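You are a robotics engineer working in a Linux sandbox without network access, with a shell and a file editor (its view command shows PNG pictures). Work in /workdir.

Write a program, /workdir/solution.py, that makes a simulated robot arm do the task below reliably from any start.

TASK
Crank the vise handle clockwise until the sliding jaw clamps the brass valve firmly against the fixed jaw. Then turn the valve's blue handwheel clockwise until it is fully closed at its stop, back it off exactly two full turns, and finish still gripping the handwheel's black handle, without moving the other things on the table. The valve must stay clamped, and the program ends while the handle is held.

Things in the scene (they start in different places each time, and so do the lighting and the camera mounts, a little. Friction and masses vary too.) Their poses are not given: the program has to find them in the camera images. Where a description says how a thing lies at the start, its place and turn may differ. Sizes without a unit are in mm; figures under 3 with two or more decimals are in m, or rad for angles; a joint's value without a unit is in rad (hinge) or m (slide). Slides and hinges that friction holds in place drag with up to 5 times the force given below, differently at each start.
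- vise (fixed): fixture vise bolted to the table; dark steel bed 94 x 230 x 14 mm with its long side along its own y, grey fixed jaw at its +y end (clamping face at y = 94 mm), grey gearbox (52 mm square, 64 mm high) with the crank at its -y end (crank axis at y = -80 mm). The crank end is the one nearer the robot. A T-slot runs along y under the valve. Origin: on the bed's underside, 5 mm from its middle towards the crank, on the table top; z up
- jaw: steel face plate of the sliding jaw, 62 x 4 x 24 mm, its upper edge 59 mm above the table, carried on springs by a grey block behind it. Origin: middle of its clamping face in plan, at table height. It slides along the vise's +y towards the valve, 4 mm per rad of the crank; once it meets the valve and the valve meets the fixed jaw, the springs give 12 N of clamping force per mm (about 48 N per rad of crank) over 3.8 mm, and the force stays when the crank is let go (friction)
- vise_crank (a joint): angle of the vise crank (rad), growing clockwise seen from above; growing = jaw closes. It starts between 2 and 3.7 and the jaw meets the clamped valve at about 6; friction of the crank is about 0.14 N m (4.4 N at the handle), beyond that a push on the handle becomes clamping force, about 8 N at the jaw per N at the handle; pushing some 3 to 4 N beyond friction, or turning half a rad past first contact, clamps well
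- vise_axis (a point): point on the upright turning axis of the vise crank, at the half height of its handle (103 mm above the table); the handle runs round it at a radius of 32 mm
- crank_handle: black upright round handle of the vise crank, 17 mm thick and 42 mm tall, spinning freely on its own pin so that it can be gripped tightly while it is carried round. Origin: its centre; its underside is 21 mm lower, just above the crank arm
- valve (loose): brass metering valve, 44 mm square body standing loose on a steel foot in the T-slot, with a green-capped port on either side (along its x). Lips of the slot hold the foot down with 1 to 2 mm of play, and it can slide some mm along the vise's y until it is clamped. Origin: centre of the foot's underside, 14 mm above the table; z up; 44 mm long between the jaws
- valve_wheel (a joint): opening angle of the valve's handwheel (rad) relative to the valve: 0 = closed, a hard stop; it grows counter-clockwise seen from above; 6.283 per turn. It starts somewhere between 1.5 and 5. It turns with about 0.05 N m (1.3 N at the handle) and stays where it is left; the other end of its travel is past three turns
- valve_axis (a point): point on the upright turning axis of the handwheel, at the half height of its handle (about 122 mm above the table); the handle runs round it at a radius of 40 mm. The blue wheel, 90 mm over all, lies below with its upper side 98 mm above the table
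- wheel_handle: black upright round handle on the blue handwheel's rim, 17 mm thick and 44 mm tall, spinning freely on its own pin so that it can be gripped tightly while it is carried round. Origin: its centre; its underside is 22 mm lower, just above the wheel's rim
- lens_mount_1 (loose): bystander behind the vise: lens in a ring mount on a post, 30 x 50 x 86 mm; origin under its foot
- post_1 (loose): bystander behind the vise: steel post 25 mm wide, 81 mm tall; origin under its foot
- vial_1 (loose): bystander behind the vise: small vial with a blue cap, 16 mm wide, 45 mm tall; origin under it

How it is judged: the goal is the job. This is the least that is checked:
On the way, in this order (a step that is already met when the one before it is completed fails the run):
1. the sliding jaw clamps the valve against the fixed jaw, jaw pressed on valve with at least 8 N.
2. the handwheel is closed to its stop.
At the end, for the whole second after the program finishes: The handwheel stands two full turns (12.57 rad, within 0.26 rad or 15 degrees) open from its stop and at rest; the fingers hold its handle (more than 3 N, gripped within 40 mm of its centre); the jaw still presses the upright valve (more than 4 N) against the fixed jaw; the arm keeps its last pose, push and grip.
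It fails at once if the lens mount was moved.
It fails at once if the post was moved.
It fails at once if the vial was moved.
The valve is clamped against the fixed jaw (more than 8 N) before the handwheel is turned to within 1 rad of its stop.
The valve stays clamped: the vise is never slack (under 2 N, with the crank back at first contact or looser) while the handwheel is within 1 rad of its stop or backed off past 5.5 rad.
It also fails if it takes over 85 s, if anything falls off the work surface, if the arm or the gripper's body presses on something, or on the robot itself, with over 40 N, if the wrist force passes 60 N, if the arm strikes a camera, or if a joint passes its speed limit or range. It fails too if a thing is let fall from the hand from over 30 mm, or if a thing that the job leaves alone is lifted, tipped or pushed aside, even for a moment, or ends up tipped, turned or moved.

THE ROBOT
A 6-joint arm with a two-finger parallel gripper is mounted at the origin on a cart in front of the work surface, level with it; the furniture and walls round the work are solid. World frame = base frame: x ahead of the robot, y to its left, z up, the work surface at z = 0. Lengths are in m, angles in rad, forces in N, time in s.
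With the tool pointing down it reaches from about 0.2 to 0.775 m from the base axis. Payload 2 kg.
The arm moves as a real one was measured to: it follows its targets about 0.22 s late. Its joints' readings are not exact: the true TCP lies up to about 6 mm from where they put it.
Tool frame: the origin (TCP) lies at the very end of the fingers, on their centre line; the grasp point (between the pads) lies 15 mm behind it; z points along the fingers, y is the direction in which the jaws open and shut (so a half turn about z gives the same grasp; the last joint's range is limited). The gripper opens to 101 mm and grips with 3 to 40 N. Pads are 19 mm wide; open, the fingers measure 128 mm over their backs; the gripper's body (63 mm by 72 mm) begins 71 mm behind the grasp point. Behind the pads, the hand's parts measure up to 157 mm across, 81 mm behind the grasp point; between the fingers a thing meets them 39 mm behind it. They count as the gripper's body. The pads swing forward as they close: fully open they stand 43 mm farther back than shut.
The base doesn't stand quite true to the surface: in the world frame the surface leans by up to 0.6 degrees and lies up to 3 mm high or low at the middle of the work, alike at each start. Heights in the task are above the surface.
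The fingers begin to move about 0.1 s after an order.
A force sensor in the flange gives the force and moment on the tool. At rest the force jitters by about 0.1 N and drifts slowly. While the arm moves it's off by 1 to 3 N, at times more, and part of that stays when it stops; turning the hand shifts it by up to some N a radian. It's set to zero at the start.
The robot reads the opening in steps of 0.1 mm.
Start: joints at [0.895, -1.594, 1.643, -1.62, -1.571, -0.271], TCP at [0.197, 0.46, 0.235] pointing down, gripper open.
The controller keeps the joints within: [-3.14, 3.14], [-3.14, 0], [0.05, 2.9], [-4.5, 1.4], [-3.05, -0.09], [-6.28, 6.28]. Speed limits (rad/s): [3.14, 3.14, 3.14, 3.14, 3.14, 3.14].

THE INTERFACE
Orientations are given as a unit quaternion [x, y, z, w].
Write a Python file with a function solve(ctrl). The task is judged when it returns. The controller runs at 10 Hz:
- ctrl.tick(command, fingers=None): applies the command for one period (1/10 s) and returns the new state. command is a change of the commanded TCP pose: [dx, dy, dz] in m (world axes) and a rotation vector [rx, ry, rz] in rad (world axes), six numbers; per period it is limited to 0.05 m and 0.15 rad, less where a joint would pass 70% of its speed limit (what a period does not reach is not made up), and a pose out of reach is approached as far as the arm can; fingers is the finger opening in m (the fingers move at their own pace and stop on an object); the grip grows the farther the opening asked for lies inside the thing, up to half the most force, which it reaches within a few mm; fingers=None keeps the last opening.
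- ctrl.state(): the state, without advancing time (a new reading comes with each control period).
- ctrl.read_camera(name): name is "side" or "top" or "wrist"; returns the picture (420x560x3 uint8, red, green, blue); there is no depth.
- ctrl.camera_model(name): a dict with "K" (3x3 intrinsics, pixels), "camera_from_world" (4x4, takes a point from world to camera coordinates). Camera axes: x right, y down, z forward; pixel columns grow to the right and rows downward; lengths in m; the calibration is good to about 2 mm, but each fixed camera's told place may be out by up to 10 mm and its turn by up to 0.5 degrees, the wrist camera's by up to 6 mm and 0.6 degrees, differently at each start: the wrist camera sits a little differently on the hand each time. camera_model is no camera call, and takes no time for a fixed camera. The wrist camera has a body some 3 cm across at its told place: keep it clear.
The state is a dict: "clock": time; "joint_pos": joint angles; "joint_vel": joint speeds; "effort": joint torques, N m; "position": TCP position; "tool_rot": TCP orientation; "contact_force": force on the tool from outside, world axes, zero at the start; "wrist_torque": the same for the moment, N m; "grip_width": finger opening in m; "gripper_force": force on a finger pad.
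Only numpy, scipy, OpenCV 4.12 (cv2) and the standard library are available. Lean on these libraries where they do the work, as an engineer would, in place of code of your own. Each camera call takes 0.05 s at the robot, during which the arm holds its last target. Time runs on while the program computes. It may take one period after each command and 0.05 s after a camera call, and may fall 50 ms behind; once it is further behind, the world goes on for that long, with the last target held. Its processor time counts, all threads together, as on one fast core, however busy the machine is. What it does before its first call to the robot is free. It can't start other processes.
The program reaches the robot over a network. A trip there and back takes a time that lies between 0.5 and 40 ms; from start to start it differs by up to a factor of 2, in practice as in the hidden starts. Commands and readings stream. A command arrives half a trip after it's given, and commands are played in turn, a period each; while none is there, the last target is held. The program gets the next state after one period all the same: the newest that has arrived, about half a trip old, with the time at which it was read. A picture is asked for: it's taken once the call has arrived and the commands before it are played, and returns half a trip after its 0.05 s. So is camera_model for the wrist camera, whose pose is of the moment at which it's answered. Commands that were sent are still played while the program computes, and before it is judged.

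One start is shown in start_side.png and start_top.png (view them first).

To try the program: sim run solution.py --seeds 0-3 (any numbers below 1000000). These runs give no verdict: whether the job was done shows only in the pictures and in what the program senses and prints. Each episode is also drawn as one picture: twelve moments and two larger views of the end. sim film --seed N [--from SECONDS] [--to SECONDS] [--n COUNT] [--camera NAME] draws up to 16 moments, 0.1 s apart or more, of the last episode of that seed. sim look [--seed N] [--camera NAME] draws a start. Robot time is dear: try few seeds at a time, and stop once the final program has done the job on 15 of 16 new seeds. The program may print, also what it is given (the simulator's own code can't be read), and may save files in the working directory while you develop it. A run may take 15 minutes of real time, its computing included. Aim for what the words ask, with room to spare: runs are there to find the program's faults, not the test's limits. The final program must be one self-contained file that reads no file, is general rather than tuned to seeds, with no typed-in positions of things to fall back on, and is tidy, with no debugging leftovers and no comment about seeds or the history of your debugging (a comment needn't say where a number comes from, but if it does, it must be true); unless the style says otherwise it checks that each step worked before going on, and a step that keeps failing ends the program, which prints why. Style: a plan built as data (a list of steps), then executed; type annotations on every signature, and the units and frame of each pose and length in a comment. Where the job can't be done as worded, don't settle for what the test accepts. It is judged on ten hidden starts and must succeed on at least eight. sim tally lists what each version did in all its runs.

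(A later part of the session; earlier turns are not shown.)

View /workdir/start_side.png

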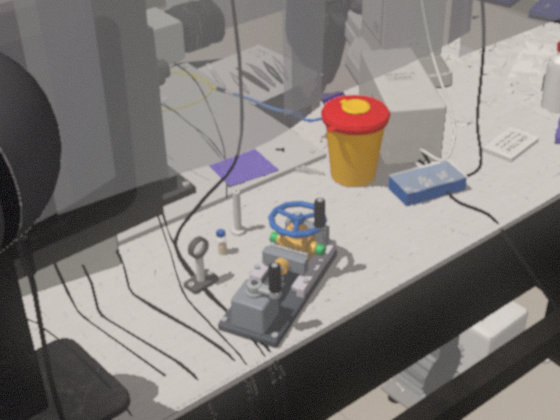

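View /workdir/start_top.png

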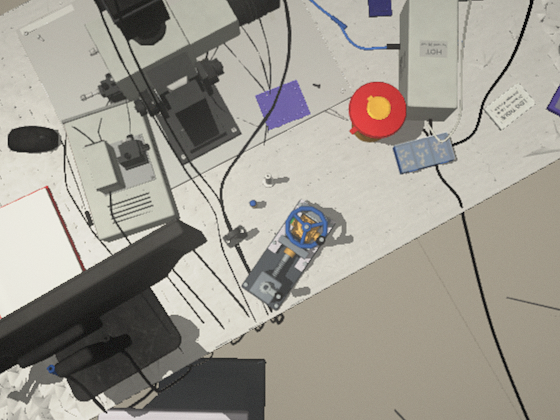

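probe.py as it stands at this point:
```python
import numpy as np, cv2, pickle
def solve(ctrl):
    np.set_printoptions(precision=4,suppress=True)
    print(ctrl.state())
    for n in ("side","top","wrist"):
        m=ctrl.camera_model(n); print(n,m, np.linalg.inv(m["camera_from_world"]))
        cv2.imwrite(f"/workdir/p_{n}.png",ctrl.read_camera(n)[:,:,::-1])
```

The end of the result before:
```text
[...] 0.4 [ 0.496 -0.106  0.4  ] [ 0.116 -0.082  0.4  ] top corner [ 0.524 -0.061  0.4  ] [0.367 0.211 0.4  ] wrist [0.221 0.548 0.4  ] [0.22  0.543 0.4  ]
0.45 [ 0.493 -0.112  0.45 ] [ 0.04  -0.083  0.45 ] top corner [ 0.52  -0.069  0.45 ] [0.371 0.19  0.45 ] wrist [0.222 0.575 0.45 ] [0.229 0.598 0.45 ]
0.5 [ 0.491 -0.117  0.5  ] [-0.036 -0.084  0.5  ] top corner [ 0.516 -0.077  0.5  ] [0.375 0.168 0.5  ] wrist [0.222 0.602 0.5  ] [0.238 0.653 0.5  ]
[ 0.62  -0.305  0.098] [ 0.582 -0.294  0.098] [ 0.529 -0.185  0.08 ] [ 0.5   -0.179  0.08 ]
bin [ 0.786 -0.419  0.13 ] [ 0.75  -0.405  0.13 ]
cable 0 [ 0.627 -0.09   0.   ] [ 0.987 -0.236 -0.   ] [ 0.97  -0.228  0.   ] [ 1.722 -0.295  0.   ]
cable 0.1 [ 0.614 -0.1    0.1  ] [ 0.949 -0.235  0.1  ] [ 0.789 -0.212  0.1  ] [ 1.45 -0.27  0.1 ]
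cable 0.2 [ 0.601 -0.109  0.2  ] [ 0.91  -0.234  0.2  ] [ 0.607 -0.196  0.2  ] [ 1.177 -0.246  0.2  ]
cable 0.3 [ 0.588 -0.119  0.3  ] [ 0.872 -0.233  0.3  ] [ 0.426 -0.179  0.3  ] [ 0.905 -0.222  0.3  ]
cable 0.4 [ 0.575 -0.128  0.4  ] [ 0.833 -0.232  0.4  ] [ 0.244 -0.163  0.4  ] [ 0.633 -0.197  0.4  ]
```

```bash
cd /workdir; mkdir -p d; cat > probe.py <<'E'
import numpy as np, cv2, pickle, time
from scipy.spatial.transform import Rotation as Rot
def down(h): return Rot.from_euler('z',h)*Rot.from_euler('x',np.pi)
def at(m,uv,z):
    T=np.linalg.inv(m['camera_from_world']); d=T[:3,:3]@np.linalg.solve(m['K'],[*uv,1]); return T[:3,3]+d*(z-T[2,3])/d[2]
class Arm:
    def __init__(s,c):
        s.c=c; s.st=c.state(); s.p=np.array(s.st['position']); x=Rot.from_quat(s.st['tool_rot']).apply([1,0,0]); s.h=np.arctan2(x[1],x[0]); s.log=[]
    def step(s,p,h,f=None):
        s.st=s.c.tick([*(p-s.p),0,0,h-s.h],f); s.p=np.array(p); s.h=h; s.log.append((s.p,h,s.st))
    def move(s,p,h,f=None,cyl=False,v=.3):
        p0,h0=s.p,s.h
        cy=lambda p:np.array([np.hypot(*p[:2]),np.arctan2(p[1],p[0]),p[2]])
        n=int(max(np.linalg.norm(p-p0)/v,abs(h-h0)/1.0,.4)*1.5*10/1.05)+1
        for i in range(1,n+1):
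            t=i/n; t=t*t*(3-2*t)
            if cyl:
                r,a,z=cy(p0)*(1-t)+cy(p)*t; q=np.array([r*np.cos(a),r*np.sin(a),z])
            else: q=p0+(p-p0)*t
            s.step(q,h0+(h-h0)*t,f)
    def wait(s,n,f=None):
        for _ in range(n): s.step(s.p,s.h,f)
def solve(ctrl):
    np.set_printoptions(precision=4,suppress=True)
    a=Arm(ctrl); shots=[]
    def shot(n):
        shots.append((n,ctrl.read_camera(n),ctrl.camera_model(n),ctrl.state()))
    shot('top'); shot('side')
    im,m=shots[0][1:3]
    hsv=cv2.cvtColor(im,cv2.COLOR_RGB2HSV); b=cv2.inRange(hsv,(98,120,50),(115,255,255)).astype('f4')/255
    k=np.zeros((61,61),'f4'); yy,xx=np.mgrid[-30:31,-30:31]; rr=np.hypot(xx,yy); k[(rr>17.5)&(rr<22.5)]=1; k/=k.sum(); o=(rr>25)&(rr<29); k[o]=-1/o.sum()
    r=cv2.filter2D(b,-1,k); _,mx,_,uv=cv2.minMaxLoc(r); w=at(m,uv,.098); print(mx,uv,w)
    pol=lambda r,f,z:np.array([r*np.cos(f),r*np.sin(f),z])
    f0=np.arctan2(a.p[1],a.p[0]); fw=np.arctan2(w[1],w[0])
    a.move(pol(.49,f0+.08,.5),a.h+.08,cyl=True)
    a.move(pol(.42,fw,.5),np.radians(-25),cyl=True)
    a.move(np.array([w[0],w[1],.22]),np.radians(-25))
    for h in (-25,-115,-205):
        a.move(a.p,np.radians(h)); a.wait(6); shot('wrist'); print(a.st['clock'],a.p,a.st['position'],a.st['contact_force'],a.st['joint_pos'])
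    a.move(a.p,np.radians(-115),f=.04)
    a.move(a.p+[-.07,.05,-.02],a.h); a.wait(6); shot('wrist'); shot('side'); shot('top')
    pickle.dump((shots,a.log),open(f'/workdir/d/look_{int(w[0]*1000)}_{int(-w[1]*1000)}.pkl','wb'))
E
sim run probe.py --seeds 0,5; ls d pics
```

```text
seed 0: ran (18.72 s)
  peaks (forces smoothed over 0.04 s; joint_speed as a share of its limit): {'wrist_N': 0.76, 'joint_speed': 0.34}
  printed:
    0.634615421295166 (324, 186) [ 0.6221 -0.3051  0.098 ]
    7.8 [ 0.6221 -0.3051  0.22  ] [ 0.6221 -0.3051  0.22  ] [ 4.1544 -5.931  -0.0085] [-0.6506 -1.1128  1.0891 -1.5471 -1.5708 -0.2142]
    10.7583 [ 0.6221 -0.3051  0.22  ] [ 0.6221 -0.3051  0.22  ] [ -2.4881 -10.3357   0.234 ] [-0.6506 -1.1128  1.089  -1.5471 -1.5708  1.3562]
    13.7083 [ 0.6221 -0.3051  0.22  ] [ 0.6221 -0.3051  0.22  ] [-6.7494 -3.9952  0.3066] [-0.6506 -1.1128  1.0891 -1.547  -1.5708  2.927 ]
seed 5: ran (18.32 s)
  peaks (forces smoothed over 0.04 s; joint_speed as a share of its limit): {'wrist_N': 0.76, 'joint_speed': 0.34}
  printed:
    0.5977564454078674 (280, 220) [ 0.5398 -0.2312  0.098 ]
    7.4083 [ 0.5398 -0.2312  0.22  ] [ 0.5398 -0.2312  0.22  ] [ 2.85   -1.7635  0.1196] [-0.6349 -1.3799  1.4483 -1.6392 -1.5708 -0.1985]
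    10.3583 [ 0.5398 -0.2312  0.22  ] [ 0.5398 -0.2312  0.22  ] [ 1.7664 -4.1034 -0.1291] [-0.6349 -1.38    1.4483 -1.6392 -1.5708  1.3719]
    13.3167 [ 0.5398 -0.2312  0.22  ] [ 0.5398 -0.2312  0.22  ] [-1.1618 -2.7342 -0.0192] [-0.6349 -1.38    1.4484 -1.6392 -1.5708  2.9427]
seed 0 drawn, picture: /workdir/pics/film_3_0.png
seed 5 drawn, picture: /workdir/pics/film_3_5.png
2 run
d:
look_539_231.pkl
look_622_305.pkl

pics:
film_3_0.png
film_3_5.png
look_1.png
look_2.png
look_3.png
look_4.png
look_5.png
look_6.png
look_7.png
look_8.png
look_9.png
part_0_0.png
```

```bash
cd /workdir; python3 -c "
import cv2,numpy as np,pickle,glob
for j,f in enumerate(sorted(glob.glob('d/look*'))):
    s,l=pickle.load(open(f,'rb'))
    ims=[x[1][:,:,::-1] for x in s[2:]]
    cv2.imwrite(f'm{j}.png',np.vstack([np.hstack(ims[:3]),np.hstack(ims[3:])]))
"
```

View /workdir/m0.png

View /workdir/m1.png

View /workdir/pics/film_3_5.png

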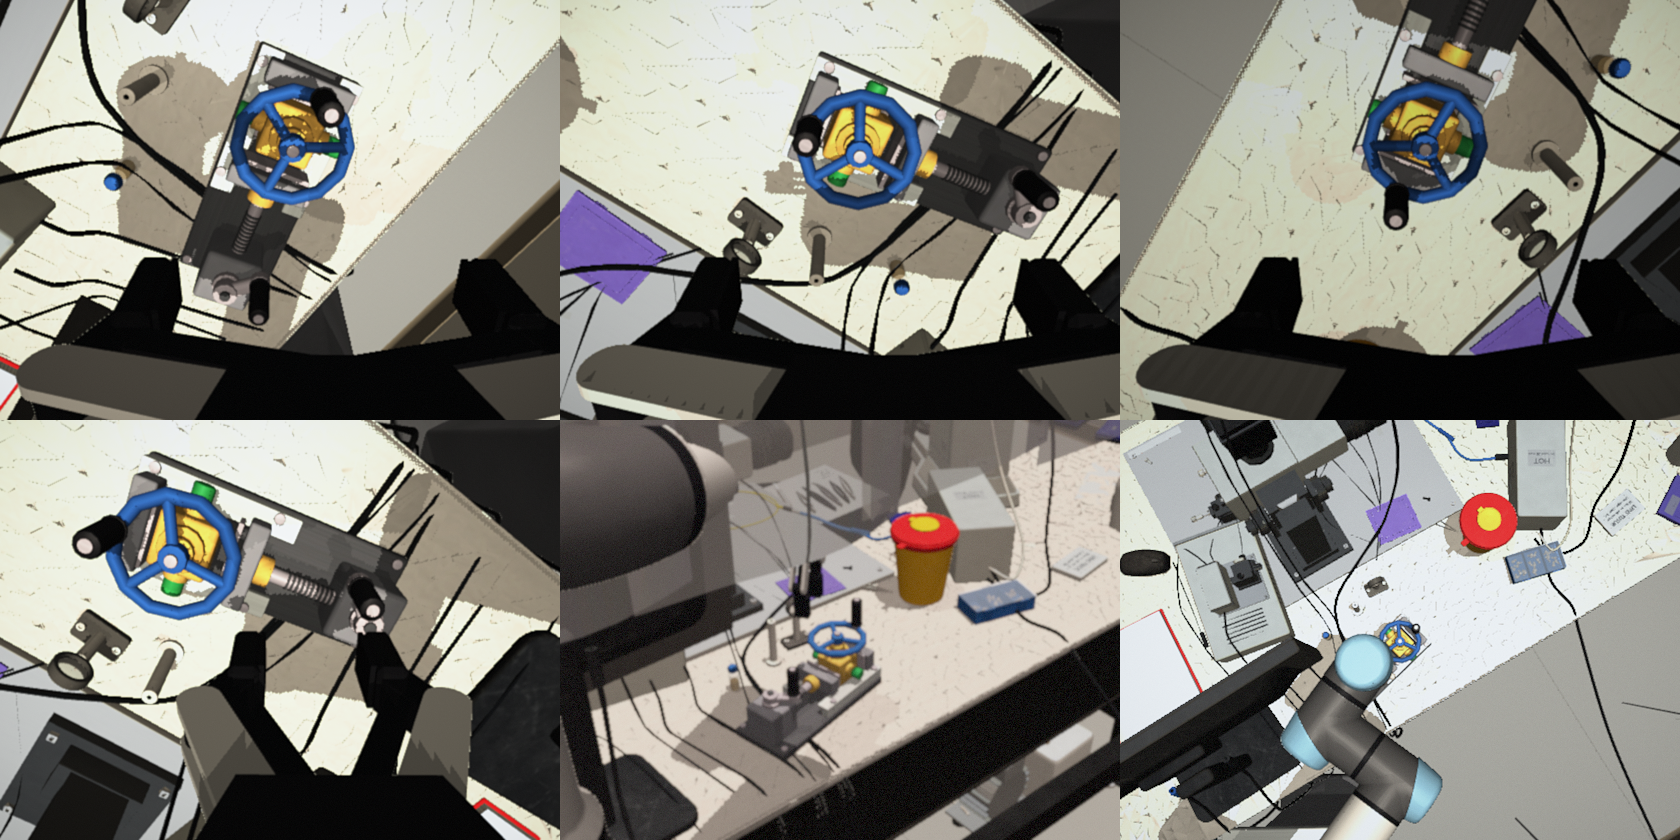

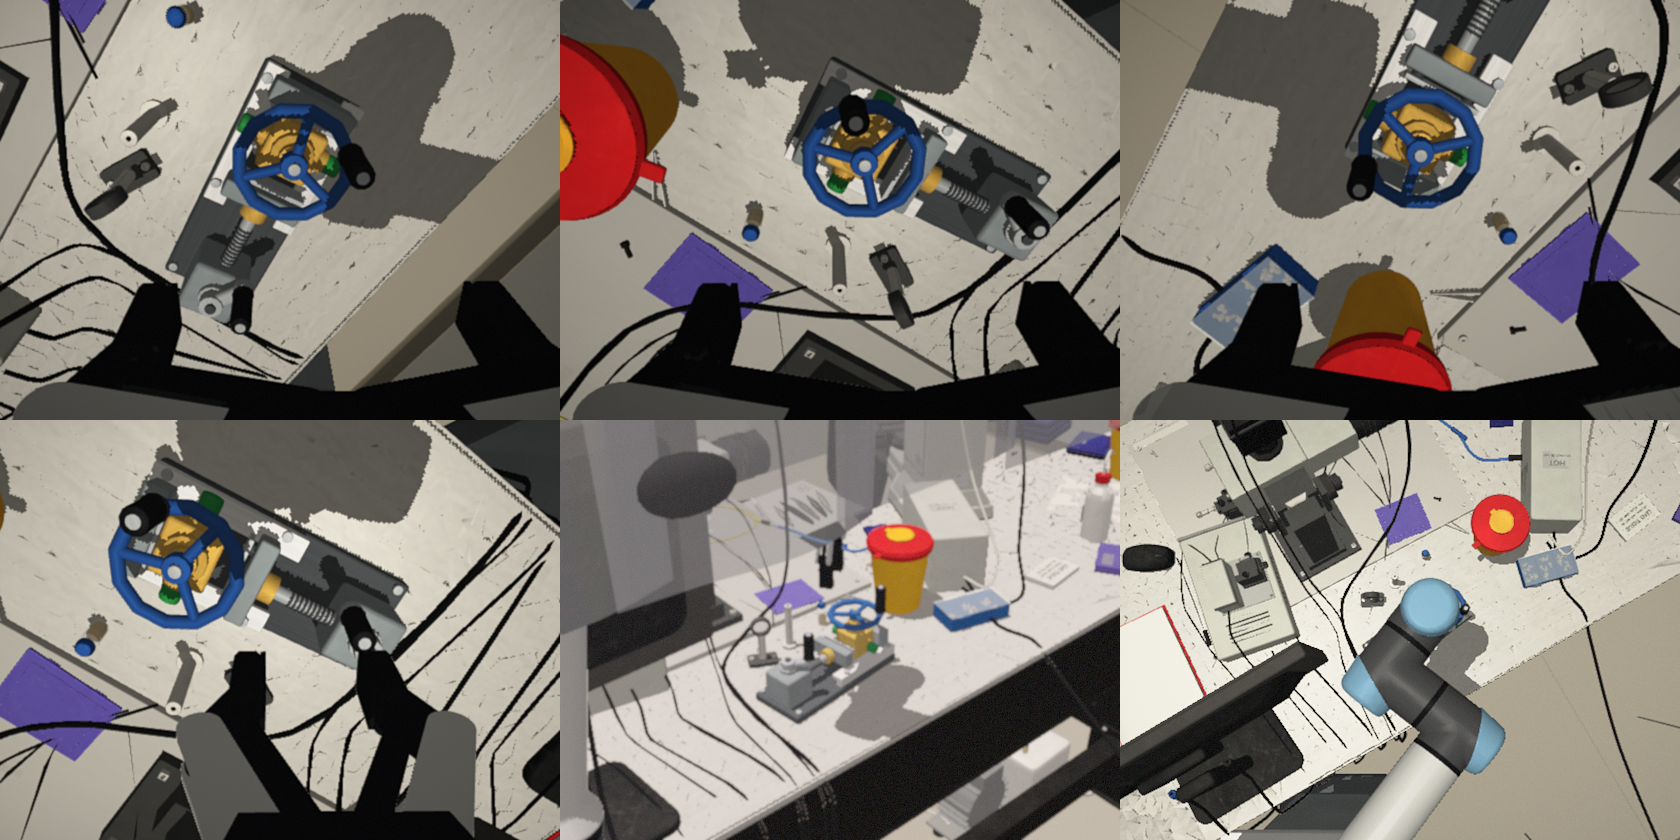

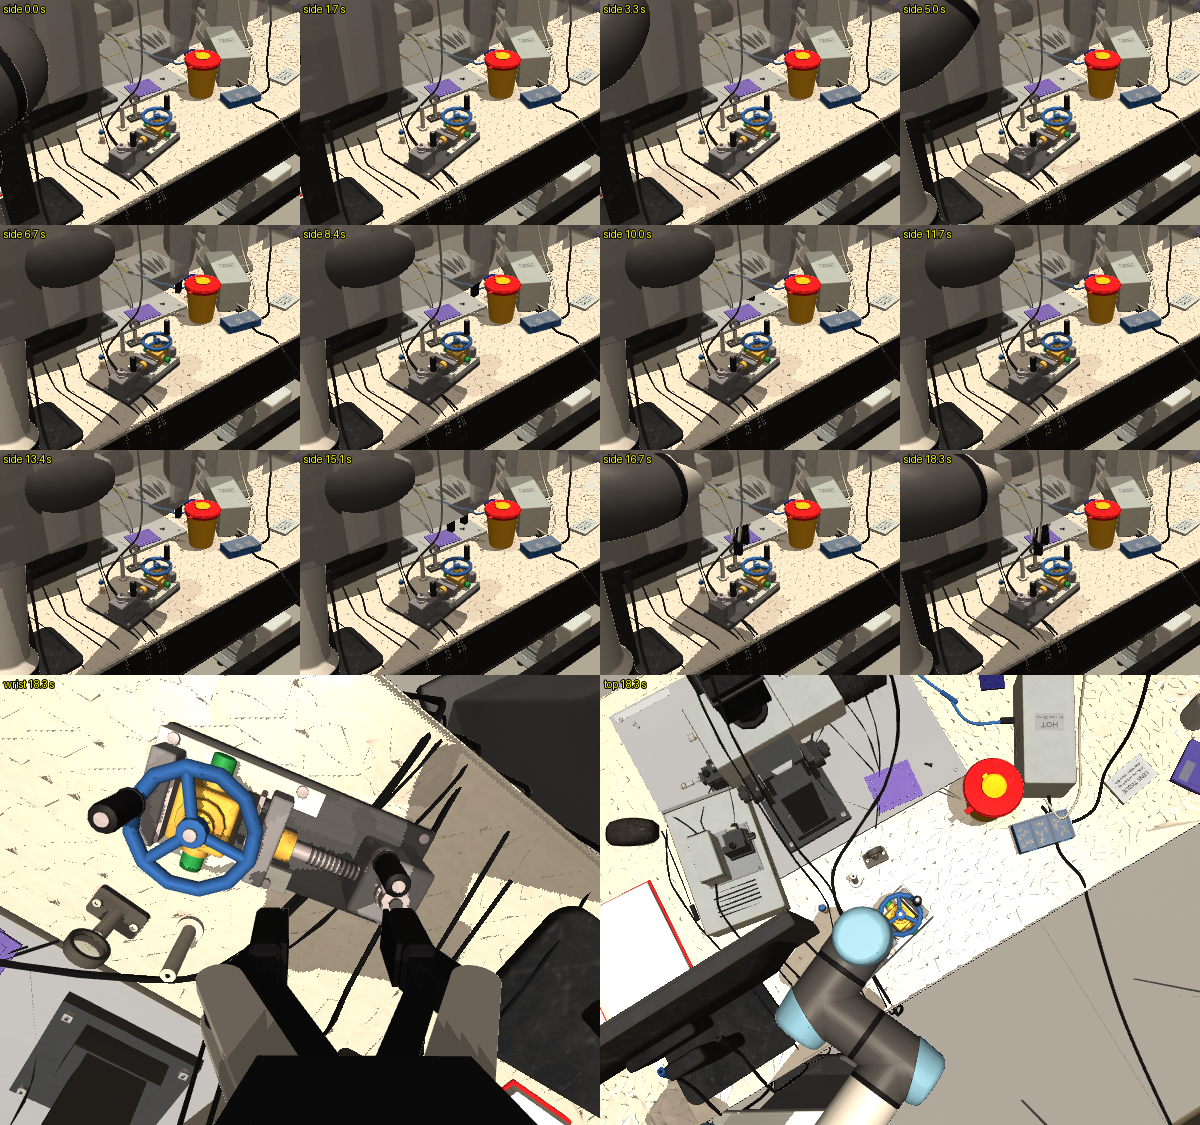

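```bash
cd /workdir; python3 -c "
import cv2,numpy as np,pickle,glob
A=[pickle.load(open(f,'rb'))[0] for f in sorted(glob.glob('d/look*'))]
def c(s,i,u,v): return cv2.resize(s[i][1][v-60:v+60,u-60:u+60,::-1],None,fx=4,fy=4,interpolation=cv2.INTER_CUBIC)
r1=[c(A[0],2,240,290),c(A[0],3,470,205),c(A[0],5,130,130)]
r2=[c(A[1],2,225,300),c(A[1],3,465,225),c(A[1],2,330,170)]
cv2.imwrite('m.png',np.vstack([np.hstack(r1),np.hstack(r2)]))
for s in A:
  from scipy.spatial.transform import Rotation as R
  for x in s[2:6]:
    T=np.eye(4);T[:3,:3]=R.from_quat(x[3]['tool_rot']).as_matrix();T[:3,3]=x[3]['position']
    print((np.linalg.inv(T)@np.linalg.inv(x[2]['camera_from_world']))[:3].round(4).tolist(),x[2]['K'][:2].round(1).tolist())
"
```

View /workdir/m.png

```text
[[0.0005, -0.9106, -0.4134, 0.0947], [1.0, 0.0003, 0.0004, -0.0139], [-0.0002, -0.4134, 0.9106, -0.1731]] [[433.6, 0.0, 276.7], [0.0, 433.6, 203.3]]
[[0.0004, -0.9105, -0.4134, 0.0947], [1.0, 0.0003, 0.0004, -0.0139], [-0.0003, -0.4134, 0.9105, -0.1731]] [[433.6, 0.0, 276.7], [0.0, 433.6, 203.3]]
[[0.0004, -0.9105, -0.4134, 0.0947], [1.0, 0.0003, 0.0004, -0.0139], [-0.0002, -0.4134, 0.9105, -0.1731]] [[433.6, 0.0, 276.7], [0.0, 433.6, 203.3]]
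[[0.0005, -0.9105, -0.4134, 0.0946], [1.0, 0.0004, 0.0004, -0.0139], [-0.0002, -0.4134, 0.9105, -0.1731]] [[433.6, 0.0, 276.7], [0.0, 433.6, 203.3]]
[[0.0005, -0.9105, -0.4135, 0.0947], [1.0, 0.0004, 0.0004, -0.0139], [-0.0002, -0.4135, 0.9105, -0.173]] [[433.6, 0.0, 276.7], [0.0, 433.6, 203.3]]
[[0.0004, -0.9105, -0.4134, 0.0947], [1.0, 0.0003, 0.0004, -0.0139], [-0.0002, -0.4134, 0.9105, -0.1731]] [[433.6, 0.0, 276.7], [0.0, 433.6, 203.3]]
[[0.0004, -0.9105, -0.4134, 0.0947], [1.0, 0.0003, 0.0003, -0.0139], [-0.0002, -0.4134, 0.9105, -0.1731]] [[433.6, 0.0, 276.7], [0.0, 433.6, 203.3]]
[[0.0004, -0.9105, -0.4134, 0.0947], [1.0, 0.0003, 0.0004, -0.0139], [-0.0003, -0.4134, 0.9105, -0.1731]] [[433.6, 0.0, 276.7], [0.0, 433.6, 203.3]]
```

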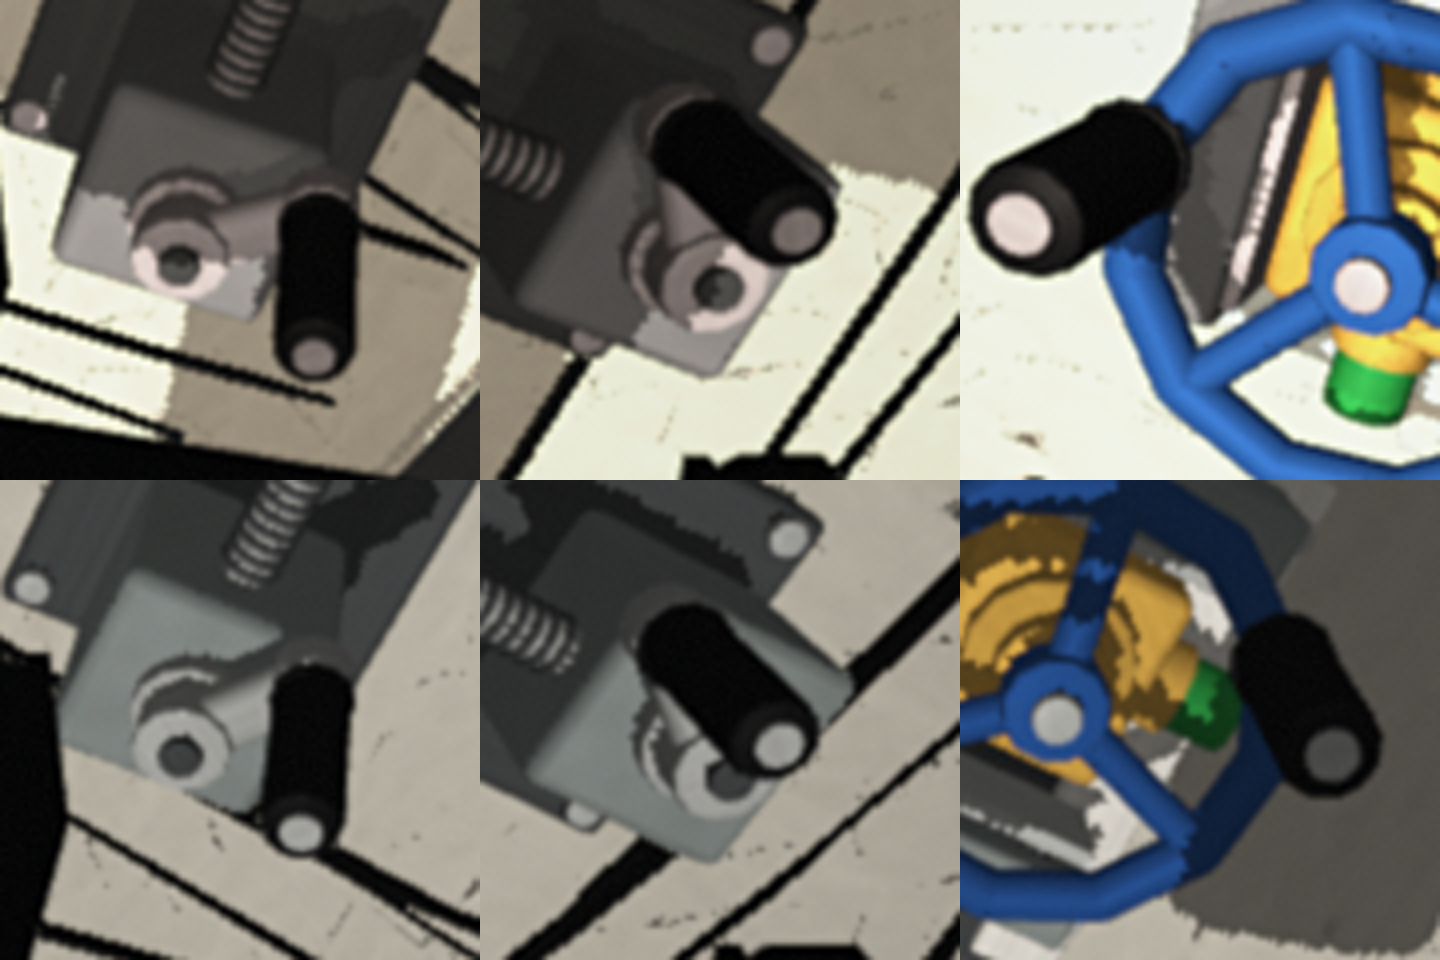

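```bash
cd /workdir; cat > v.py <<'E'
import cv2,numpy as np,pickle,glob
from scipy.optimize import least_squares
from scipy.spatial.transform import Rotation as R
np.set_printoptions(precision=4,suppress=True,linewidth=150)
S=.0004
def rect(im,K,T,c,z,half):
    n=int(half/S); A=np.array([[S,0,c[0]-n*S],[0,S,c[1]-n*S],[0,0,z],[0,0,1]])
    H=K@T[:3]@A
    return cv2.warpPerspective(im,H,(2*n+1,2*n+1),flags=cv2.INTER_LINEAR|cv2.WARP_INVERSE_MAP),H
def tmpl(r0,r1):
    n=int(r1/S); rr=np.hypot(*np.mgrid[-n:n+1,-n:n+1])*S
    return np.clip((r0-rr)/(2*S)+.5,0,1).astype('f4'),(rr<=r1).astype('f4')
def find(im,K,T,c,z,half,r0,r1,ch):
    p,H=rect(ch(im.astype('f4')),K,T,c,z,half); t,m=tmpl(r0,r1)
    s=np.nan_to_num(cv2.matchTemplate(p,t,cv2.TM_CCOEFF_NORMED,mask=m),posinf=0,neginf=0); _,v,_,uv=cv2.minMaxLoc(s)
    q=H@[uv[0]+len(t)//2,uv[1]+len(t)//2,1]; return q[:2]/q[2],v
def at(K,T,uv,z):
    T=np.linalg.inv(T); d=T[:3,:3]@np.linalg.solve(K,[*uv,1]); return T[:3,3]+d*(z-T[2,3])/d[2]
G=lambda im:np.log(im.mean(2)+10)
B=lambda im:(im[...,0]-im[...,2])/(im[...,0]+im[...,2]+10)
man=[[[(292,150),(331,115),(258,319),(225,296)],[(300,156),(245,144),(489,202),(469,217)],[(305,148),(275,219),None,None],[(170,141),(84,125),(372,189),None]],
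[[(294,168),(363,179),(240,328),(210,309)],[(305,166),(296,123),(480,231),None],[(301,155),(238,191),None,None],[(174,152),(131,102),(365,223),None]]]
for f,mm in zip(sorted(glob.glob('d/look*')),man):
    s=pickle.load(open(f,'rb'))[0][2:6]; obs=[]
    for i,(x,row) in enumerate(zip(s,mm)):
        K,T=x[2]['K'],x[2]['camera_from_world']
        for j,(uv,z,r0,r1,ch) in enumerate(zip(row,(.103,.145,.125,.085),(.0043,.0048,.0048,.0036),(.0075,.0078,.0078,.008),(B,G,G,lambda i:-G(i)))):
            if uv is None: continue
            q,v=find(x[1],K,T,at(K,T,uv,z),z,.015,r0,r1,ch); print(i,j,q,round(v,2),at(K,T,q,z),[round(find(x[1],K,T,at(K,T,uv,z),z,.015,r0*k,r1,ch)[1],2) for k in (.85,1.15)]); obs.append((K,T,j,q))
    def res(p):
        D=np.eye(4);D[:3,:3]=R.from_rotvec(p[:3]).as_matrix();D[:3,3]=p[3:6];P=p[6:].reshape(4,3);o=[]
        for K,T,j,q in obs:
            u=K@(D@T@[*P[j],1])[:3];o+=list((u[:2]/u[2]-q)/.4)
        return np.r_[o,p[:3]/.005,p[3:6]/.003]
    P0=[at(K,T,q,z) for (K,T,j,q),z in zip(obs[:4],(.103,.145,.125,.085))]
    r=least_squares(res,np.r_[np.zeros(6),np.ravel(P0)],x_scale=.001);P=r.x[6:].reshape(4,3);print(r.x[:6],P,(r.fun*.4).round(1),sep='\n')
    print([np.linalg.norm(P[a,:2]-P[b,:2]) for a,b in((0,1),(2,3),(0,3))])
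E
python3 v.py
```

```text
0 0 [292.4696 151.0006] 0.96 [ 0.5436 -0.2299  0.103 ] [0.81, 0.97]
0 1 [330.7389 114.3727] 0.88 [ 0.5671 -0.263   0.145 ] [0.89, 0.82]
0 2 [258.2503 317.5211] 0.62 [ 0.4393 -0.1535  0.125 ] [0.67, 0.52]
0 3 [224.5219 293.6027] 0.79 [ 0.4461 -0.1228  0.085 ] [0.75, 0.82]
1 0 [299.4769 156.2304] 0.94 [ 0.5382 -0.2295  0.103 ] [0.78, 0.98]
1 1 [245.3037 144.5923] 0.89 [ 0.5606 -0.2632  0.145 ] [0.9, 0.8]
1 2 [487.4065 200.9906] 0.63 [ 0.4335 -0.1537  0.125 ] [0.65, 0.59]
1 3 [466.99   215.9291] 0.76 [ 0.4395 -0.1225  0.085 ] [0.71, 0.8]
2 0 [304.9293 149.2383] 0.96 [ 0.5384 -0.2241  0.103 ] [0.81, 0.97]
2 1 [275.265 219.508] 0.73 [ 0.5602 -0.2569  0.145 ] [0.75, 0.7]
3 0 [170. 141.] 0.93 [ 0.5377 -0.2305  0.103 ] [0.76, 0.98]
3 1 [ 86.3044 124.7339] 0.74 [ 0.5588 -0.2637  0.145 ] [0.77, 0.71]
3 2 [372.2194 189.5408] 0.82 [ 0.4324 -0.1542  0.125 ] [0.84, 0.76]
[-0.0009 -0.0026  0.0103  0.002  -0.0035 -0.0016]
[[ 0.541  -0.227   0.1026]
 [ 0.5641 -0.2599  0.1422]
 [ 0.4348 -0.1512  0.1229]
 [ 0.4406 -0.1195  0.0819]]
[ 0.   0.  -0.   0.1  0.  -0.2 -0.1  0.1 -0.1 -0.1 -0.  -0.4  0.3  0.  -0.1 -0.1 -0.1  0.2  0.  -0.2  0.3  0.1 -0.2  0.3 -0.1  0.1 -0.1 -0.2  0.8
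  0.3 -0.5 -0.2]
[np.float64(0.04019027847091638), np.float64(0.032198817552842846), np.float64(0.14713529182996343)]
0 0 [293.9442 169.1897] 0.91 [ 0.6132 -0.2993  0.103 ] [0.75, 0.98]
0 1 [362.3183 177.3402] 0.84 [ 0.6053 -0.3399  0.145 ] [0.85, 0.71]
0 2 [239.9917 327.0929] 0.76 [ 0.5193 -0.2104  0.125 ] [0.76, 0.64]
0 3 [210.3286 307.1903] 0.71 [ 0.5209 -0.1786  0.085 ] [0.61, 0.82]
1 0 [304.5499 165.0289] 0.91 [ 0.6198 -0.2959  0.103 ] [0.75, 0.98]
1 1 [295.0892 122.6699] 0.88 [ 0.6109 -0.3366  0.145 ] [0.89, 0.75]
1 2 [478.5874 230.51  ] 0.76 [ 0.5269 -0.2078  0.125 ] [0.78, 0.66]
2 0 [300.4761 155.2308] 0.92 [ 0.6234 -0.3025  0.103 ] [0.76, 0.99]
2 1 [239.1381 189.1657] 0.79 [ 0.6141 -0.3422  0.145 ] [0.81, 0.69]
3 0 [174.2183 151.2141] 0.9 [ 0.6211 -0.2973  0.103 ] [0.73, 0.98]
3 1 [133.3677 101.7221] 0.91 [ 0.6117 -0.3373  0.145 ] [0.91, 0.78]
3 2 [364.1972 222.7309] 0.89 [ 0.5272 -0.2085  0.125 ] [0.86, 0.78]
[-0.0045 -0.0057  0.0012  0.0021  0.0019  0.0009]
[[  0.6183  -0.3011   0.1079]
 [  0.6099  -0.3405   0.1478]
 [  0.5263  -0.2142   0.1291]
 [ 19.1679 -14.8104  30.0086]]
[ 0.1 -0.1 -0.2  0.1 -0.  -0.3  0.  -0.  -0.2 -0.1  0.   0.1  0.5 -0.1 -0.2 -0.1  0.   0.1  0.2  0.4  0.  -0.3 -0.2  0.2 -0.4 -0.5  0.1  0.3  0.3
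  0.1]
[np.float64(0.04032584688522435), np.float64(23.676051546430614), np.float64(23.550029854626114)]
```

```bash
cd /workdir; cat > solution.py <<'E'
"""Clamp a valve in a vise, close its handwheel, and back it off two full turns.

Unless a comment says otherwise, lengths are in m, angles in rad, forces in N and
times in s, and poses are in the world (robot base) frame, z up.
Angles about z grow counter-clockwise seen from above.
"""
from __future__ import annotations

from dataclasses import dataclass, field
from typing import Any, Callable

import cv2
import numpy as np
from scipy.optimize import least_squares
from scipy.spatial.transform import Rotation

Array = np.ndarray

PERIOD = 0.1            # s, control period
GRASP_BACK = 0.015      # m, grasp point behind the TCP along tool z
TRAVEL_HEIGHT = 0.50    # m, world z of the TCP that clears the bench's furniture
TRAVEL_RADIUS = 0.42    # m, from the base axis, within reach at that height
LOOK_HEIGHT = 0.22      # m, world z of the TCP for wrist pictures
LEAN = np.radians(14)   # rad, hand leans about its jaw axis to keep the wrist off the monitor
OPEN = 0.100            # m, finger opening that leaves the wrist camera's view free
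AJAR = 0.045            # m, finger opening for passing over a handle
HANDLE_WIDTH = 0.017    # m
WHEEL_TOP = 0.098       # m, above the table
WHEEL_RIM = (0.035, 0.045)  # m, inner and outer radius of the blue rim
AXES_APART = 0.152      # m, crank axis to the clamped valve's axis, along the vise's y
PLAN_SCALE = 0.0004     # m per pixel of a picture redrawn on a level plane


class StepFailed(Exception):
    """A step did not have the effect it was meant to have."""


def require(condition: bool, reason: str) -> None:
    if not condition:
        raise StepFailed(reason)


def unit(angle: float) -> Array:
    """Level unit vector (world frame) at this angle from +x."""
    return np.array([np.cos(angle), np.sin(angle), 0.0])


def bearing(vector: Array) -> float:
    return float(np.arctan2(vector[1], vector[0]))


def wrap(angle: float) -> float:
    return float((angle + np.pi) % (2 * np.pi) - np.pi)


def at_height(point: Array, z: float) -> Array:
    return np.array([point[0], point[1], z])


# ---------------------------------------------------------------- vision

@dataclass(frozen=True)
class Mark:
    """A level round spot inside a ring of another shade."""
    name: str
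    height: float       # m, above the table
    spot_radius: float  # m
    ring_radius: float  # m
    shade: Callable[[Array], Array]  # RGB picture -> channel in which the spot is the brighter


def lightness(rgb: Array) -> Array:
    return np.log(rgb.mean(axis=2) + 10)


def darkness(rgb: Array) -> Array:
    return -lightness(rgb)


def unblueness(rgb: Array) -> Array:
    return (rgb[..., 0] - rgb[..., 2]) / (rgb[..., 0] + rgb[..., 2] + 10)


WHEEL_HUB = Mark("handwheel's hub", 0.1045, 0.0049, 0.0078, unblueness)
WHEEL_CAP = Mark("handwheel's handle", 0.1445, 0.0044, 0.0074, lightness)
CRANK_HUB = Mark("crank's hub", 0.0840, 0.0040, 0.0078, darkness)
CRANK_CAP = Mark("crank's handle", 0.1245, 0.0044, 0.0074, lightness)


@dataclass(frozen=True)
class View:
    """A picture with the camera's told calibration."""
    rgb: Array
    intrinsics: Array          # 3x3, pixels
    camera_from_world: Array   # 4x4, m

    def projection(self, mount: Array) -> Array:
        """3x4 world -> pixel matrix; mount corrects the camera frame: rotation vector (rad), shift (m)."""
        correction = np.column_stack([Rotation.from_rotvec(mount[:3]).as_matrix(), mount[3:]])
        return self.intrinsics @ correction @ self.camera_from_world

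    def on_plane(self, mount: Array, pixel: Array, z: float) -> Array:
        """World point at height z that is seen at this pixel."""
        plane = self.projection(mount) @ np.array([[1, 0, 0], [0, 1, 0], [0, 0, z], [0, 0, 1]])
        point = np.linalg.solve(plane, [*pixel, 1.0])
        return at_height(point / point[2], z)


@dataclass(frozen=True)
class Sighting:
    mark: Mark
    view: View
    pixel: Array


def find_wheel_roughly(view: View) -> Array:
    """World position of the blue ring of the handwheel's size in a picture from above."""
    blue = cv2.inRange(cv2.cvtColor(view.rgb, cv2.COLOR_RGB2HSV), (98, 110, 40), (118, 255, 255))
    camera_height = np.linalg.inv(view.camera_from_world)[2, 3]
    metres_per_pixel = (camera_height - WHEEL_TOP) / view.intrinsics[0, 0]
    inner, outer = WHEEL_RIM
    half = int(1.4 * outer / metres_per_pixel)
    radius = np.hypot(*np.mgrid[-half:half + 1, -half:half + 1]) * metres_per_pixel
    rim = (radius > inner) & (radius < outer)
    surround = (radius > 1.15 * outer) & (radius < 1.35 * outer)
    score = cv2.filter2D(blue / np.float32(255), -1, rim / rim.sum() - surround / surround.sum())
    _, best, _, pixel = cv2.minMaxLoc(score)
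    require(best > 0.3, "no blue handwheel in the top picture")
    return view.on_plane(np.zeros(6), np.array(pixel), WHEEL_TOP)


def find_mark(view: View, mount: Array, mark: Mark, around: Array, near: float, far: float) -> Sighting:
    """Best match for the mark that lies between near and far (m, level) from the world point around."""
    pad = int(mark.ring_radius / PLAN_SCALE)
    half = int(far / PLAN_SCALE)
    corner = around[:2] - (half + pad) * PLAN_SCALE
    picture_from_plan = view.projection(mount) @ np.array(
        [[PLAN_SCALE, 0, corner[0]], [0, PLAN_SCALE, corner[1]], [0, 0, mark.height], [0, 0, 1]])
    plan = cv2.warpPerspective(mark.shade(view.rgb.astype(np.float32)), picture_from_plan,
                               (2 * (half + pad) + 1,) * 2, flags=cv2.INTER_LINEAR | cv2.WARP_INVERSE_MAP)

    radius = np.hypot(*np.mgrid[-pad:pad + 1, -pad:pad + 1]) * PLAN_SCALE
    disc = (radius <= mark.ring_radius).astype(np.float32)
    spot = np.clip((mark.spot_radius - radius) / (2 * PLAN_SCALE) + 0.5, 0, 1).astype(np.float32)
    template = (spot - np.average(spot, weights=disc)) * disc
    template /= np.linalg.norm(template)
    match, total, squares = (cv2.matchTemplate(image, kernel, cv2.TM_CCORR)
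                             for image, kernel in ((plan, template), (plan, disc), (plan ** 2, disc)))
    # Normalised correlation; the floor under the variance keeps faint texture from scoring.
    score = match / np.sqrt(np.maximum(squares - total ** 2 / disc.sum(), 0.1 ** 2 * disc.sum()))

    distance = np.hypot(*np.mgrid[-half:half + 1, -half:half + 1]) * PLAN_SCALE
    _, best, _, (u, v) = cv2.minMaxLoc(score, ((distance >= near) & (distance <= far)).astype(np.uint8))
    print(f"{mark.name} {best:.2f}") #DEV
    require(best > 0.55, f"cannot see the {mark.name}")
    pixel = picture_from_plan @ [u + pad, v + pad, 1.0]
    return Sighting(mark, view, pixel[:2] / pixel[2])


def adjust_bundle(sightings: list[Sighting]) -> tuple[Array, dict[Mark, Array]]:
    """Fit the wrist camera's mount correction and the marks' world positions to the sightings."""
    guesses = {s.mark: s.view.on_plane(np.zeros(6), s.pixel, s.mark.height) for s in sightings}
    heights = np.array([mark.height for mark in guesses])

    def unpack(x: Array) -> tuple[Array, dict[Mark, Array]]:
        return x[:6], dict(zip(guesses, x[6:].reshape(-1, 3)))

    def misses(x: Array) -> Array:
        mount, points = unpack(x)
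        seen = np.array([s.view.projection(mount) @ [*points[s.mark], 1.0] for s in sightings])
        return (seen[:, :2] / seen[:, 2:] - [s.pixel for s in sightings]).ravel()

    def residuals(x: Array) -> Array:
        # Each term is divided by its expected spread: pixels, rad, m, m, m.
        rise = x[8::3] - heights
        return np.r_[misses(x) / 0.5, x[:3] / 0.005, x[3:6] / 0.003,
                     (rise - rise.mean()) / 0.0007, rise.mean() / 0.003]

    fit = least_squares(residuals, np.r_[np.zeros(6), np.ravel(list(guesses.values()))], x_scale=0.001)
    print("BA", np.abs(misses(fit.x)).max().round(2), fit.x.round(4)) #DEV
    require(np.abs(misses(fit.x)).max() < 2.5, "the wrist pictures disagree with each other")
    return unpack(fit.x)


# ---------------------------------------------------------------- arm

def tool_rotation(heading: float, lean: float) -> Rotation:
    """Tool pointing down, its x (the camera's side) at heading, the hand leaning to that side."""
    return Rotation.from_euler("ZYX", [heading, lean, np.pi])


class Arm:
    """Keeps the commanded TCP pose and turns absolute targets into the controller's increments."""

    def __init__(self, ctrl: Any) -> None:
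        self.ctrl = ctrl
        self.state = ctrl.state()
        self.position = np.array(self.state["position"])  # m, world, commanded
        self.heading = bearing(Rotation.from_quat(self.state["tool_rot"]).apply([1, 0, 0]))
        self.lean = 0.0
        self.force_zero = np.zeros(3)  # N, world

    @property
    def force(self) -> Array:
        """Force on the tool (N, world) since the last tare."""
        return np.array(self.state["contact_force"]) - self.force_zero

    def command(self, position: Array, heading: float, lean: float, fingers: float | None = None) -> None:
        turn = tool_rotation(heading, lean) * tool_rotation(self.heading, self.lean).inv()
        self.state = self.ctrl.tick([*(position - self.position), *turn.as_rotvec()], fingers)
        self.position, self.heading, self.lean = np.array(position), heading, lean

    def shift_to(self, position: Array, fingers: float | None = None) -> None:
        self.command(position, self.heading, self.lean, fingers)

    def hold(self, seconds: float, fingers: float | None = None) -> None:
        for _ in range(round(seconds / PERIOD)):
            self.shift_to(self.position, fingers)

    def tare(self) -> None:
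        readings = []
        for _ in range(3):
            self.hold(PERIOD)
            readings.append(self.state["contact_force"])
        self.force_zero = np.mean(readings, axis=0)

    def move(self, goal: Array, heading: float, lean: float = 0.0, speed: float = 0.3,
             round_base: bool = False, force_limit: float = 25.0, fingers: float | None = None) -> None:
        """Smooth free move of the TCP, straight or swinging round the base; speed is the mean, m/s."""
        def coordinates(point: Array) -> Array:
            return np.array([np.hypot(*point[:2]), bearing(point), point[2]]) if round_base else point

        start = np.r_[coordinates(self.position), self.heading, self.lean]
        end = np.r_[coordinates(goal), heading, lean]
        seconds = max(np.linalg.norm(goal - self.position) / speed, np.hypot(*(end - start)[3:]) / 0.95, 0.5)
        force_before = self.force
        for t in np.linspace(0, 1, int(np.ceil(seconds / PERIOD)) + 1)[1:]:
            a, b, z, *angles = start + (end - start) * t * t * (3 - 2 * t)
            self.command(at_height(a * unit(b), z) if round_base else np.array([a, b, z]), *angles, fingers)
            require(np.linalg.norm(self.force - force_before) < force_limit, "the hand ran into something")

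    def settle(self) -> None:
        self.hold(0.5)
        require(np.linalg.norm(self.state["position"] - self.position) < 0.003, "the arm did not reach its target")

    def look(self, camera: str) -> View:
        rgb = self.ctrl.read_camera(camera)
        model = self.ctrl.camera_model(camera)
        return View(rgb, np.array(model["K"]), np.array(model["camera_from_world"]))


# ---------------------------------------------------------------- turning a handle

@dataclass
class Rotor:
    """A crank or wheel, turned by an upright handle."""
    hub: Mark
    cap: Mark
    radius: float        # m, axis to handle
    centre: Array = field(default_factory=lambda: np.zeros(3))  # m, world: centre of the TCP's circle
    angle: float = 0.0   # rad, world: commanded bearing of the handle from the axis, unwrapped

    def target(self) -> Array:
        """TCP position (m, world) that holds the handle at the commanded angle."""
        return self.centre + self.radius * unit(self.angle)

    def measured_angle(self, arm: Arm) -> float:
        return self.angle + wrap(bearing(arm.state["position"] - self.centre) - self.angle)


GIVE = 0.00001  # m per N and period by which the circle yields to radial and vertical force
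GRIP_DEPTH = 0.014  # m, grasp point below the top of a handle


def advance(arm: Arm, rotor: Rotor, rate: float) -> float:
    """Carry the handle round for one period at rate (rad/s); return the force along its way (N, ccw)."""
    outward = unit(rotor.measured_angle(arm))
    along = np.cross([0, 0, 1], outward)
    rotor.centre = rotor.centre + GIVE * (arm.force - (arm.force @ along) * along)
    rotor.angle += rate * PERIOD
    arm.shift_to(rotor.target())
    arm.ctrl.note(rotor, rate, arm) #DEV
    require(np.linalg.norm(arm.force) < 45, "the handle jams")
    require(abs(arm.state["grip_width"] - HANDLE_WIDTH) < 0.005, "the handle slipped from the fingers")
    return float(arm.force @ np.cross([0, 0, 1], unit(rotor.measured_angle(arm))))


# ---------------------------------------------------------------- the job

class Job:
    def __init__(self, ctrl: Any) -> None:
        self.arm = Arm(ctrl)
        self.crank = Rotor(CRANK_HUB, CRANK_CAP, 0.032)
        self.wheel = Rotor(WHEEL_HUB, WHEEL_CAP, 0.040)
        self.mount = np.zeros(6)             # wrist camera correction, see View.projection
        self.points: dict[Mark, Array] = {}  # m, world
        self.vise_heading = 0.0              # rad, world bearing of the vise's +y
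        self.stop_angle = 0.0                # rad, world: the handwheel's angle at its stop

    def spot_wheel(self) -> None:
        self.points[WHEEL_HUB] = find_wheel_roughly(self.arm.look("top"))

    def travel_to_vise(self) -> None:
        arm, wheel = self.arm, self.points[WHEEL_HUB]
        radial = bearing(wheel)
        rise = at_height(0.98 * np.hypot(*arm.position[:2]) * unit(bearing(arm.position) + 0.08), TRAVEL_HEIGHT)
        arm.move(rise, arm.heading + 0.08, speed=0.22)
        arm.move(at_height(TRAVEL_RADIUS * unit(radial), TRAVEL_HEIGHT), radial - 1.7, speed=0.26, round_base=True)
        arm.move(at_height(wheel, LOOK_HEIGHT), radial - np.pi, speed=0.22)

    def sight(self, view: View, mark: Mark, around: Array, near: float, far: float) -> Sighting:
        sighting = find_mark(view, self.mount, mark, around, near, far)
        self.points[mark] = view.on_plane(self.mount, sighting.pixel, self.points.get(mark, [0, 0, mark.height])[2])
        return sighting

    def sight_wheel(self, view: View) -> list[Sighting]:
        hub = self.sight(view, WHEEL_HUB, self.points[WHEEL_HUB], 0.0, 0.035)
        return [hub, self.sight(view, WHEEL_CAP, self.points[WHEEL_HUB], 0.034, 0.046)]

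    def look_from(self, point: Array, heading: float) -> View:
        self.arm.move(at_height(point, LOOK_HEIGHT), heading, speed=0.15, fingers=OPEN)
        self.arm.settle()
        return self.arm.look("wrist")

    def survey(self) -> None:
        points = self.points
        radial = bearing(points[WHEEL_HUB])
        points[WHEEL_HUB] = at_height(points[WHEEL_HUB], WHEEL_HUB.height)
        sightings = self.sight_wheel(self.look_from(points[WHEEL_HUB], radial - np.pi))
        view = self.look_from(points[WHEEL_HUB] - 0.04 * unit(radial), radial - np.pi / 2)
        sightings += self.sight_wheel(view)
        sightings.append(self.sight(view, CRANK_CAP, points[WHEEL_HUB], AXES_APART - 0.045, AXES_APART + 0.04))
        along = bearing(points[WHEEL_HUB] - points[CRANK_CAP])
        view = self.look_from(points[WHEEL_HUB] - 0.04 * unit(along), along)
        sightings += self.sight_wheel(view)
        sightings.append(self.sight(view, CRANK_CAP, points[CRANK_CAP], 0.0, 0.02))
        sightings.append(self.sight(view, CRANK_HUB, points[CRANK_CAP], 0.027, 0.037))
        self.mount, self.points = adjust_bundle(sightings)
        span = self.points[WHEEL_HUB] - self.points[CRANK_HUB]
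        require(abs(np.hypot(*span[:2]) - AXES_APART) < 0.012, "crank and handwheel are not a vise's length apart")
        self.vise_heading = bearing(span)
        print("span", np.hypot(*span[:2]), self.vise_heading, [np.hypot(*(self.points[r.cap]-self.points[r.hub])[:2]).round(4) for r in (self.crank,self.wheel)]) #DEV

    def resurvey_wheel(self) -> None:
        self.sight_wheel(self.look_from(self.points[WHEEL_HUB], self.vise_heading - np.pi / 2))
        print("span", np.hypot(*(self.points[WHEEL_HUB] - self.points[CRANK_HUB])[:2]), np.hypot(*(self.points[WHEEL_HUB] - self.points[WHEEL_CAP])[:2])) #DEV

    def grip(self, rotor: Rotor) -> None:
        arm, cap = self.arm, self.points[rotor.cap]
        heading = self.vise_heading - np.pi / 2
        rotor.angle = bearing(cap - self.points[rotor.hub])
        tcp = cap - [0, 0, GRIP_DEPTH] + tool_rotation(heading, LEAN).apply([0, 0, GRASP_BACK])
        rotor.centre = tcp - rotor.radius * unit(rotor.angle)
        print("rel angle", wrap(rotor.angle - heading)) #DEV
        arm.move(tcp + [0, 0, 0.06], heading, LEAN, speed=0.15, fingers=AJAR)
        arm.move(tcp, heading, LEAN, speed=0.06, force_limit=10.0)
        arm.settle()
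        arm.tare()
        arm.hold(1.0, fingers=0.0)
        for _ in range(5):
            advance(arm, rotor, 0.0)
        print("grip", arm.state["grip_width"], arm.state["gripper_force"], arm.force) #DEV
        require(arm.state["gripper_force"] > 10, "the fingers did not close on the handle")

    def let_go(self) -> None:
        arm = self.arm
        arm.hold(0.8, fingers=AJAR)
        require(arm.state["grip_width"] > HANDLE_WIDTH + 0.015, "the fingers did not open")
        arm.move(at_height(arm.position, LOOK_HEIGHT - 0.04), arm.heading, arm.lean, speed=0.12)

    def turn_until(self, rotor: Rotor, rate: float, rise: float, most: float) -> None:
        start, loads = rotor.angle, []
        while start - rotor.angle < most:
            loads.append(advance(self.arm, rotor, -rate * min(1, (len(loads) + 1) / 4)))
            if len(loads) > 20 and loads[-1] > np.median(loads[10:]) + rise:
                break
        for _ in range(8):
            advance(self.arm, rotor, 0.0)

    def clamp(self) -> None:
        self.turn_until(self.crank, 0.45, 10, 5.3)
        for _ in range(3):
            advance(self.arm, self.crank, 0.3)

    def close_wheel(self) -> None:
        self.turn_until(self.wheel, 0.35, 5, 5.4)
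        self.stop_angle = self.wheel.measured_angle(self.arm)

    def back_off(self) -> None:
        goal = self.stop_angle + 4 * np.pi
        rate = 0.0
        while goal - self.wheel.angle > 1e-4:
            left = goal - self.wheel.angle
            rate = min(rate + 0.15, 1.0, np.sqrt(2 * left), left / PERIOD)
            advance(self.arm, self.wheel, rate)
        for _ in range(8):
            advance(self.arm, self.wheel, 0.0)


def solve(ctrl: Any) -> None:
    job = Job(ctrl)
    plan = [job.spot_wheel, job.travel_to_vise, job.survey, lambda: job.grip(job.crank), job.clamp, job.let_go,
            job.resurvey_wheel, lambda: job.grip(job.wheel), job.close_wheel, job.back_off]
    for step in plan:
        try:
            step()
            print(step.__name__, job.arm.state["clock"]) #DEV
        except StepFailed as failure:
            print(f"Stopped: {failure}")
            return
E
cat > wrap.txt <<'E'

import pickle as _pk
_solve = solve
class _Rec:
    def __init__(s,c): s.c=c; s.ticks=[]; s.pics=[]; s.notes=[]
    def tick(s,cmd,fingers=None):
        st=s.c.tick(cmd,fingers); s.ticks.append((cmd,fingers,st)); return st
    def state(s): return s.c.state()
    def read_camera(s,n):
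        im=s.c.read_camera(n); s.pics.append([n,im]); return im
    def camera_model(s,n):
        m=s.c.camera_model(n); s.pics[-1].append(m); return m
    def note(s,r,rate,arm): s.notes.append((r.radius,arm.state['clock'],r.angle,r.measured_angle(arm),rate,*r.centre,*arm.force,arm.state['grip_width'],arm.state['gripper_force'],*arm.state['position'],*arm.state['wrist_torque'],arm.heading))
def solve(ctrl):
    np.set_printoptions(precision=4,suppress=True,linewidth=200)
    r=_Rec(ctrl)
    try: _solve(r)
    finally:
        k=int(r.pics[0][1].astype(int).sum()%100000); print('log',k)
        _pk.dump((r.ticks,r.pics,np.array(r.notes)),open(f'/workdir/d/r{k}.pkl','wb'))
E
cat > plot.py <<'E'
import pickle,sys,numpy as np,cv2
def panel(x,ys,title,W=800,H=260):
    im=np.full((H,W,3),255,'u1'); lo=min(y.min() for y in ys); hi=max(y.max() for y in ys)+1e-9
    X=lambda v:45+(v-x.min())/(np.ptp(x)+1e-9)*(W-55); Y=lambda v:H-20-(v-lo)/(hi-lo)*(H-40)
    def tk(a,b):
        s=10**np.floor(np.log10((b-a)/2+1e-9)); s*=[m for m in(.5,1,2,5) if (b-a)/s/m<12][0]; return np.arange(np.ceil(a/s)*s,b,s)
    for v in tk(lo,hi): cv2.line(im,(45,int(Y(v))),(W,int(Y(v))),(220,)*3); cv2.putText(im,f'{v:.3g}',(2,int(Y(v))+4),0,.4,(0,0,0))
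    for v in tk(x.min(),x.max()): cv2.line(im,(int(X(v)),15),(int(X(v)),H-20),(220,)*3); cv2.putText(im,f'{v:.3g}',(int(X(v))-8,H-5),0,.4,(0,0,0))
    for y,c in zip(ys,[(0,0,220),(0,150,0),(220,0,0),(0,0,0),(200,0,200)]): cv2.polylines(im,[np.c_[X(x),Y(y)].astype('i4')],False,c,1,cv2.LINE_AA)
    cv2.putText(im,title,(50,12),0,.45,(0,0,0)); return im
rows=[]
for k in sys.argv[1:]:
    N=pickle.load(open(f'd/r{k}.pkl','rb'))[2]; a=[];b=[]
    for r in (.032,.04):
        n=N[abs(N[:,0]-r)<.003]
        if len(n)<2: a.append(np.zeros((260,800,3),'u1'));b.append(a[-1][:160]); continue
        th=n[:,3]; F=n[:,8:11]; ft=-F[:,0]*np.sin(th)+F[:,1]*np.cos(th); fr=F[:,0]*np.cos(th)+F[:,1]*np.sin(th)
        a.append(panel(n[:,1],[ft,fr,F[:,2],n[:,12]/2,(th-th[0])],f'{k} red tang, green radial, blue z, black grip/2, mag angle'))
        b.append(panel(n[:,1],[*((n[:,5:8]-n[0,5:8])*1e3).T,(n[:,11]-.017)*1e3],'centre xyz mm, width-17',H=160))
    rows+=[np.hstack(a),np.hstack(b)]
cv2.imwrite('m.png',np.vstack(rows))
E
cat solution.py wrap.txt > dev.py; sim run dev.py --seeds 0,5
```

```text
seed 0: ran (12.49 s, 0.07 s of it while the program computed)
  peaks (forces smoothed over 0.04 s; joint_speed as a share of its limit): {'wrist_N': 0.75, 'joint_speed': 0.43}
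  printed:
    spot_wheel 0.0
    travel_to_vise 6.75
    handwheel's hub 0.99
    handwheel's handle 0.87
    handwheel's hub 0.98
    handwheel's handle 0.97
    crank's handle 0.91
    handwheel's hub 0.98
    handwheel's handle 0.99
    crank's handle 0.92
    crank's hub 0.53
    Stopped: cannot see the crank's hub
    log 62032
seed 5: ran (12.61 s, 0.09 s of it while the program computed)
  peaks (forces smoothed over 0.04 s; joint_speed as a share of its limit): {'wrist_N': 0.76, 'joint_speed': 0.44}
  printed:
    spot_wheel 0.0
    travel_to_vise 6.55
    handwheel's hub 0.96
    handwheel's handle 0.83
    handwheel's hub 0.97
    handwheel's handle 0.88
    crank's handle 0.91
    handwheel's hub 0.98
    handwheel's handle 0.92
    crank's handle 0.92
    crank's hub 0.52
    Stopped: cannot see the crank's hub
    log 64684
seed 0 drawn, picture: /workdir/pics/film_5_0.png
seed 5 drawn, picture: /workdir/pics/film_5_5.png
2 run
```

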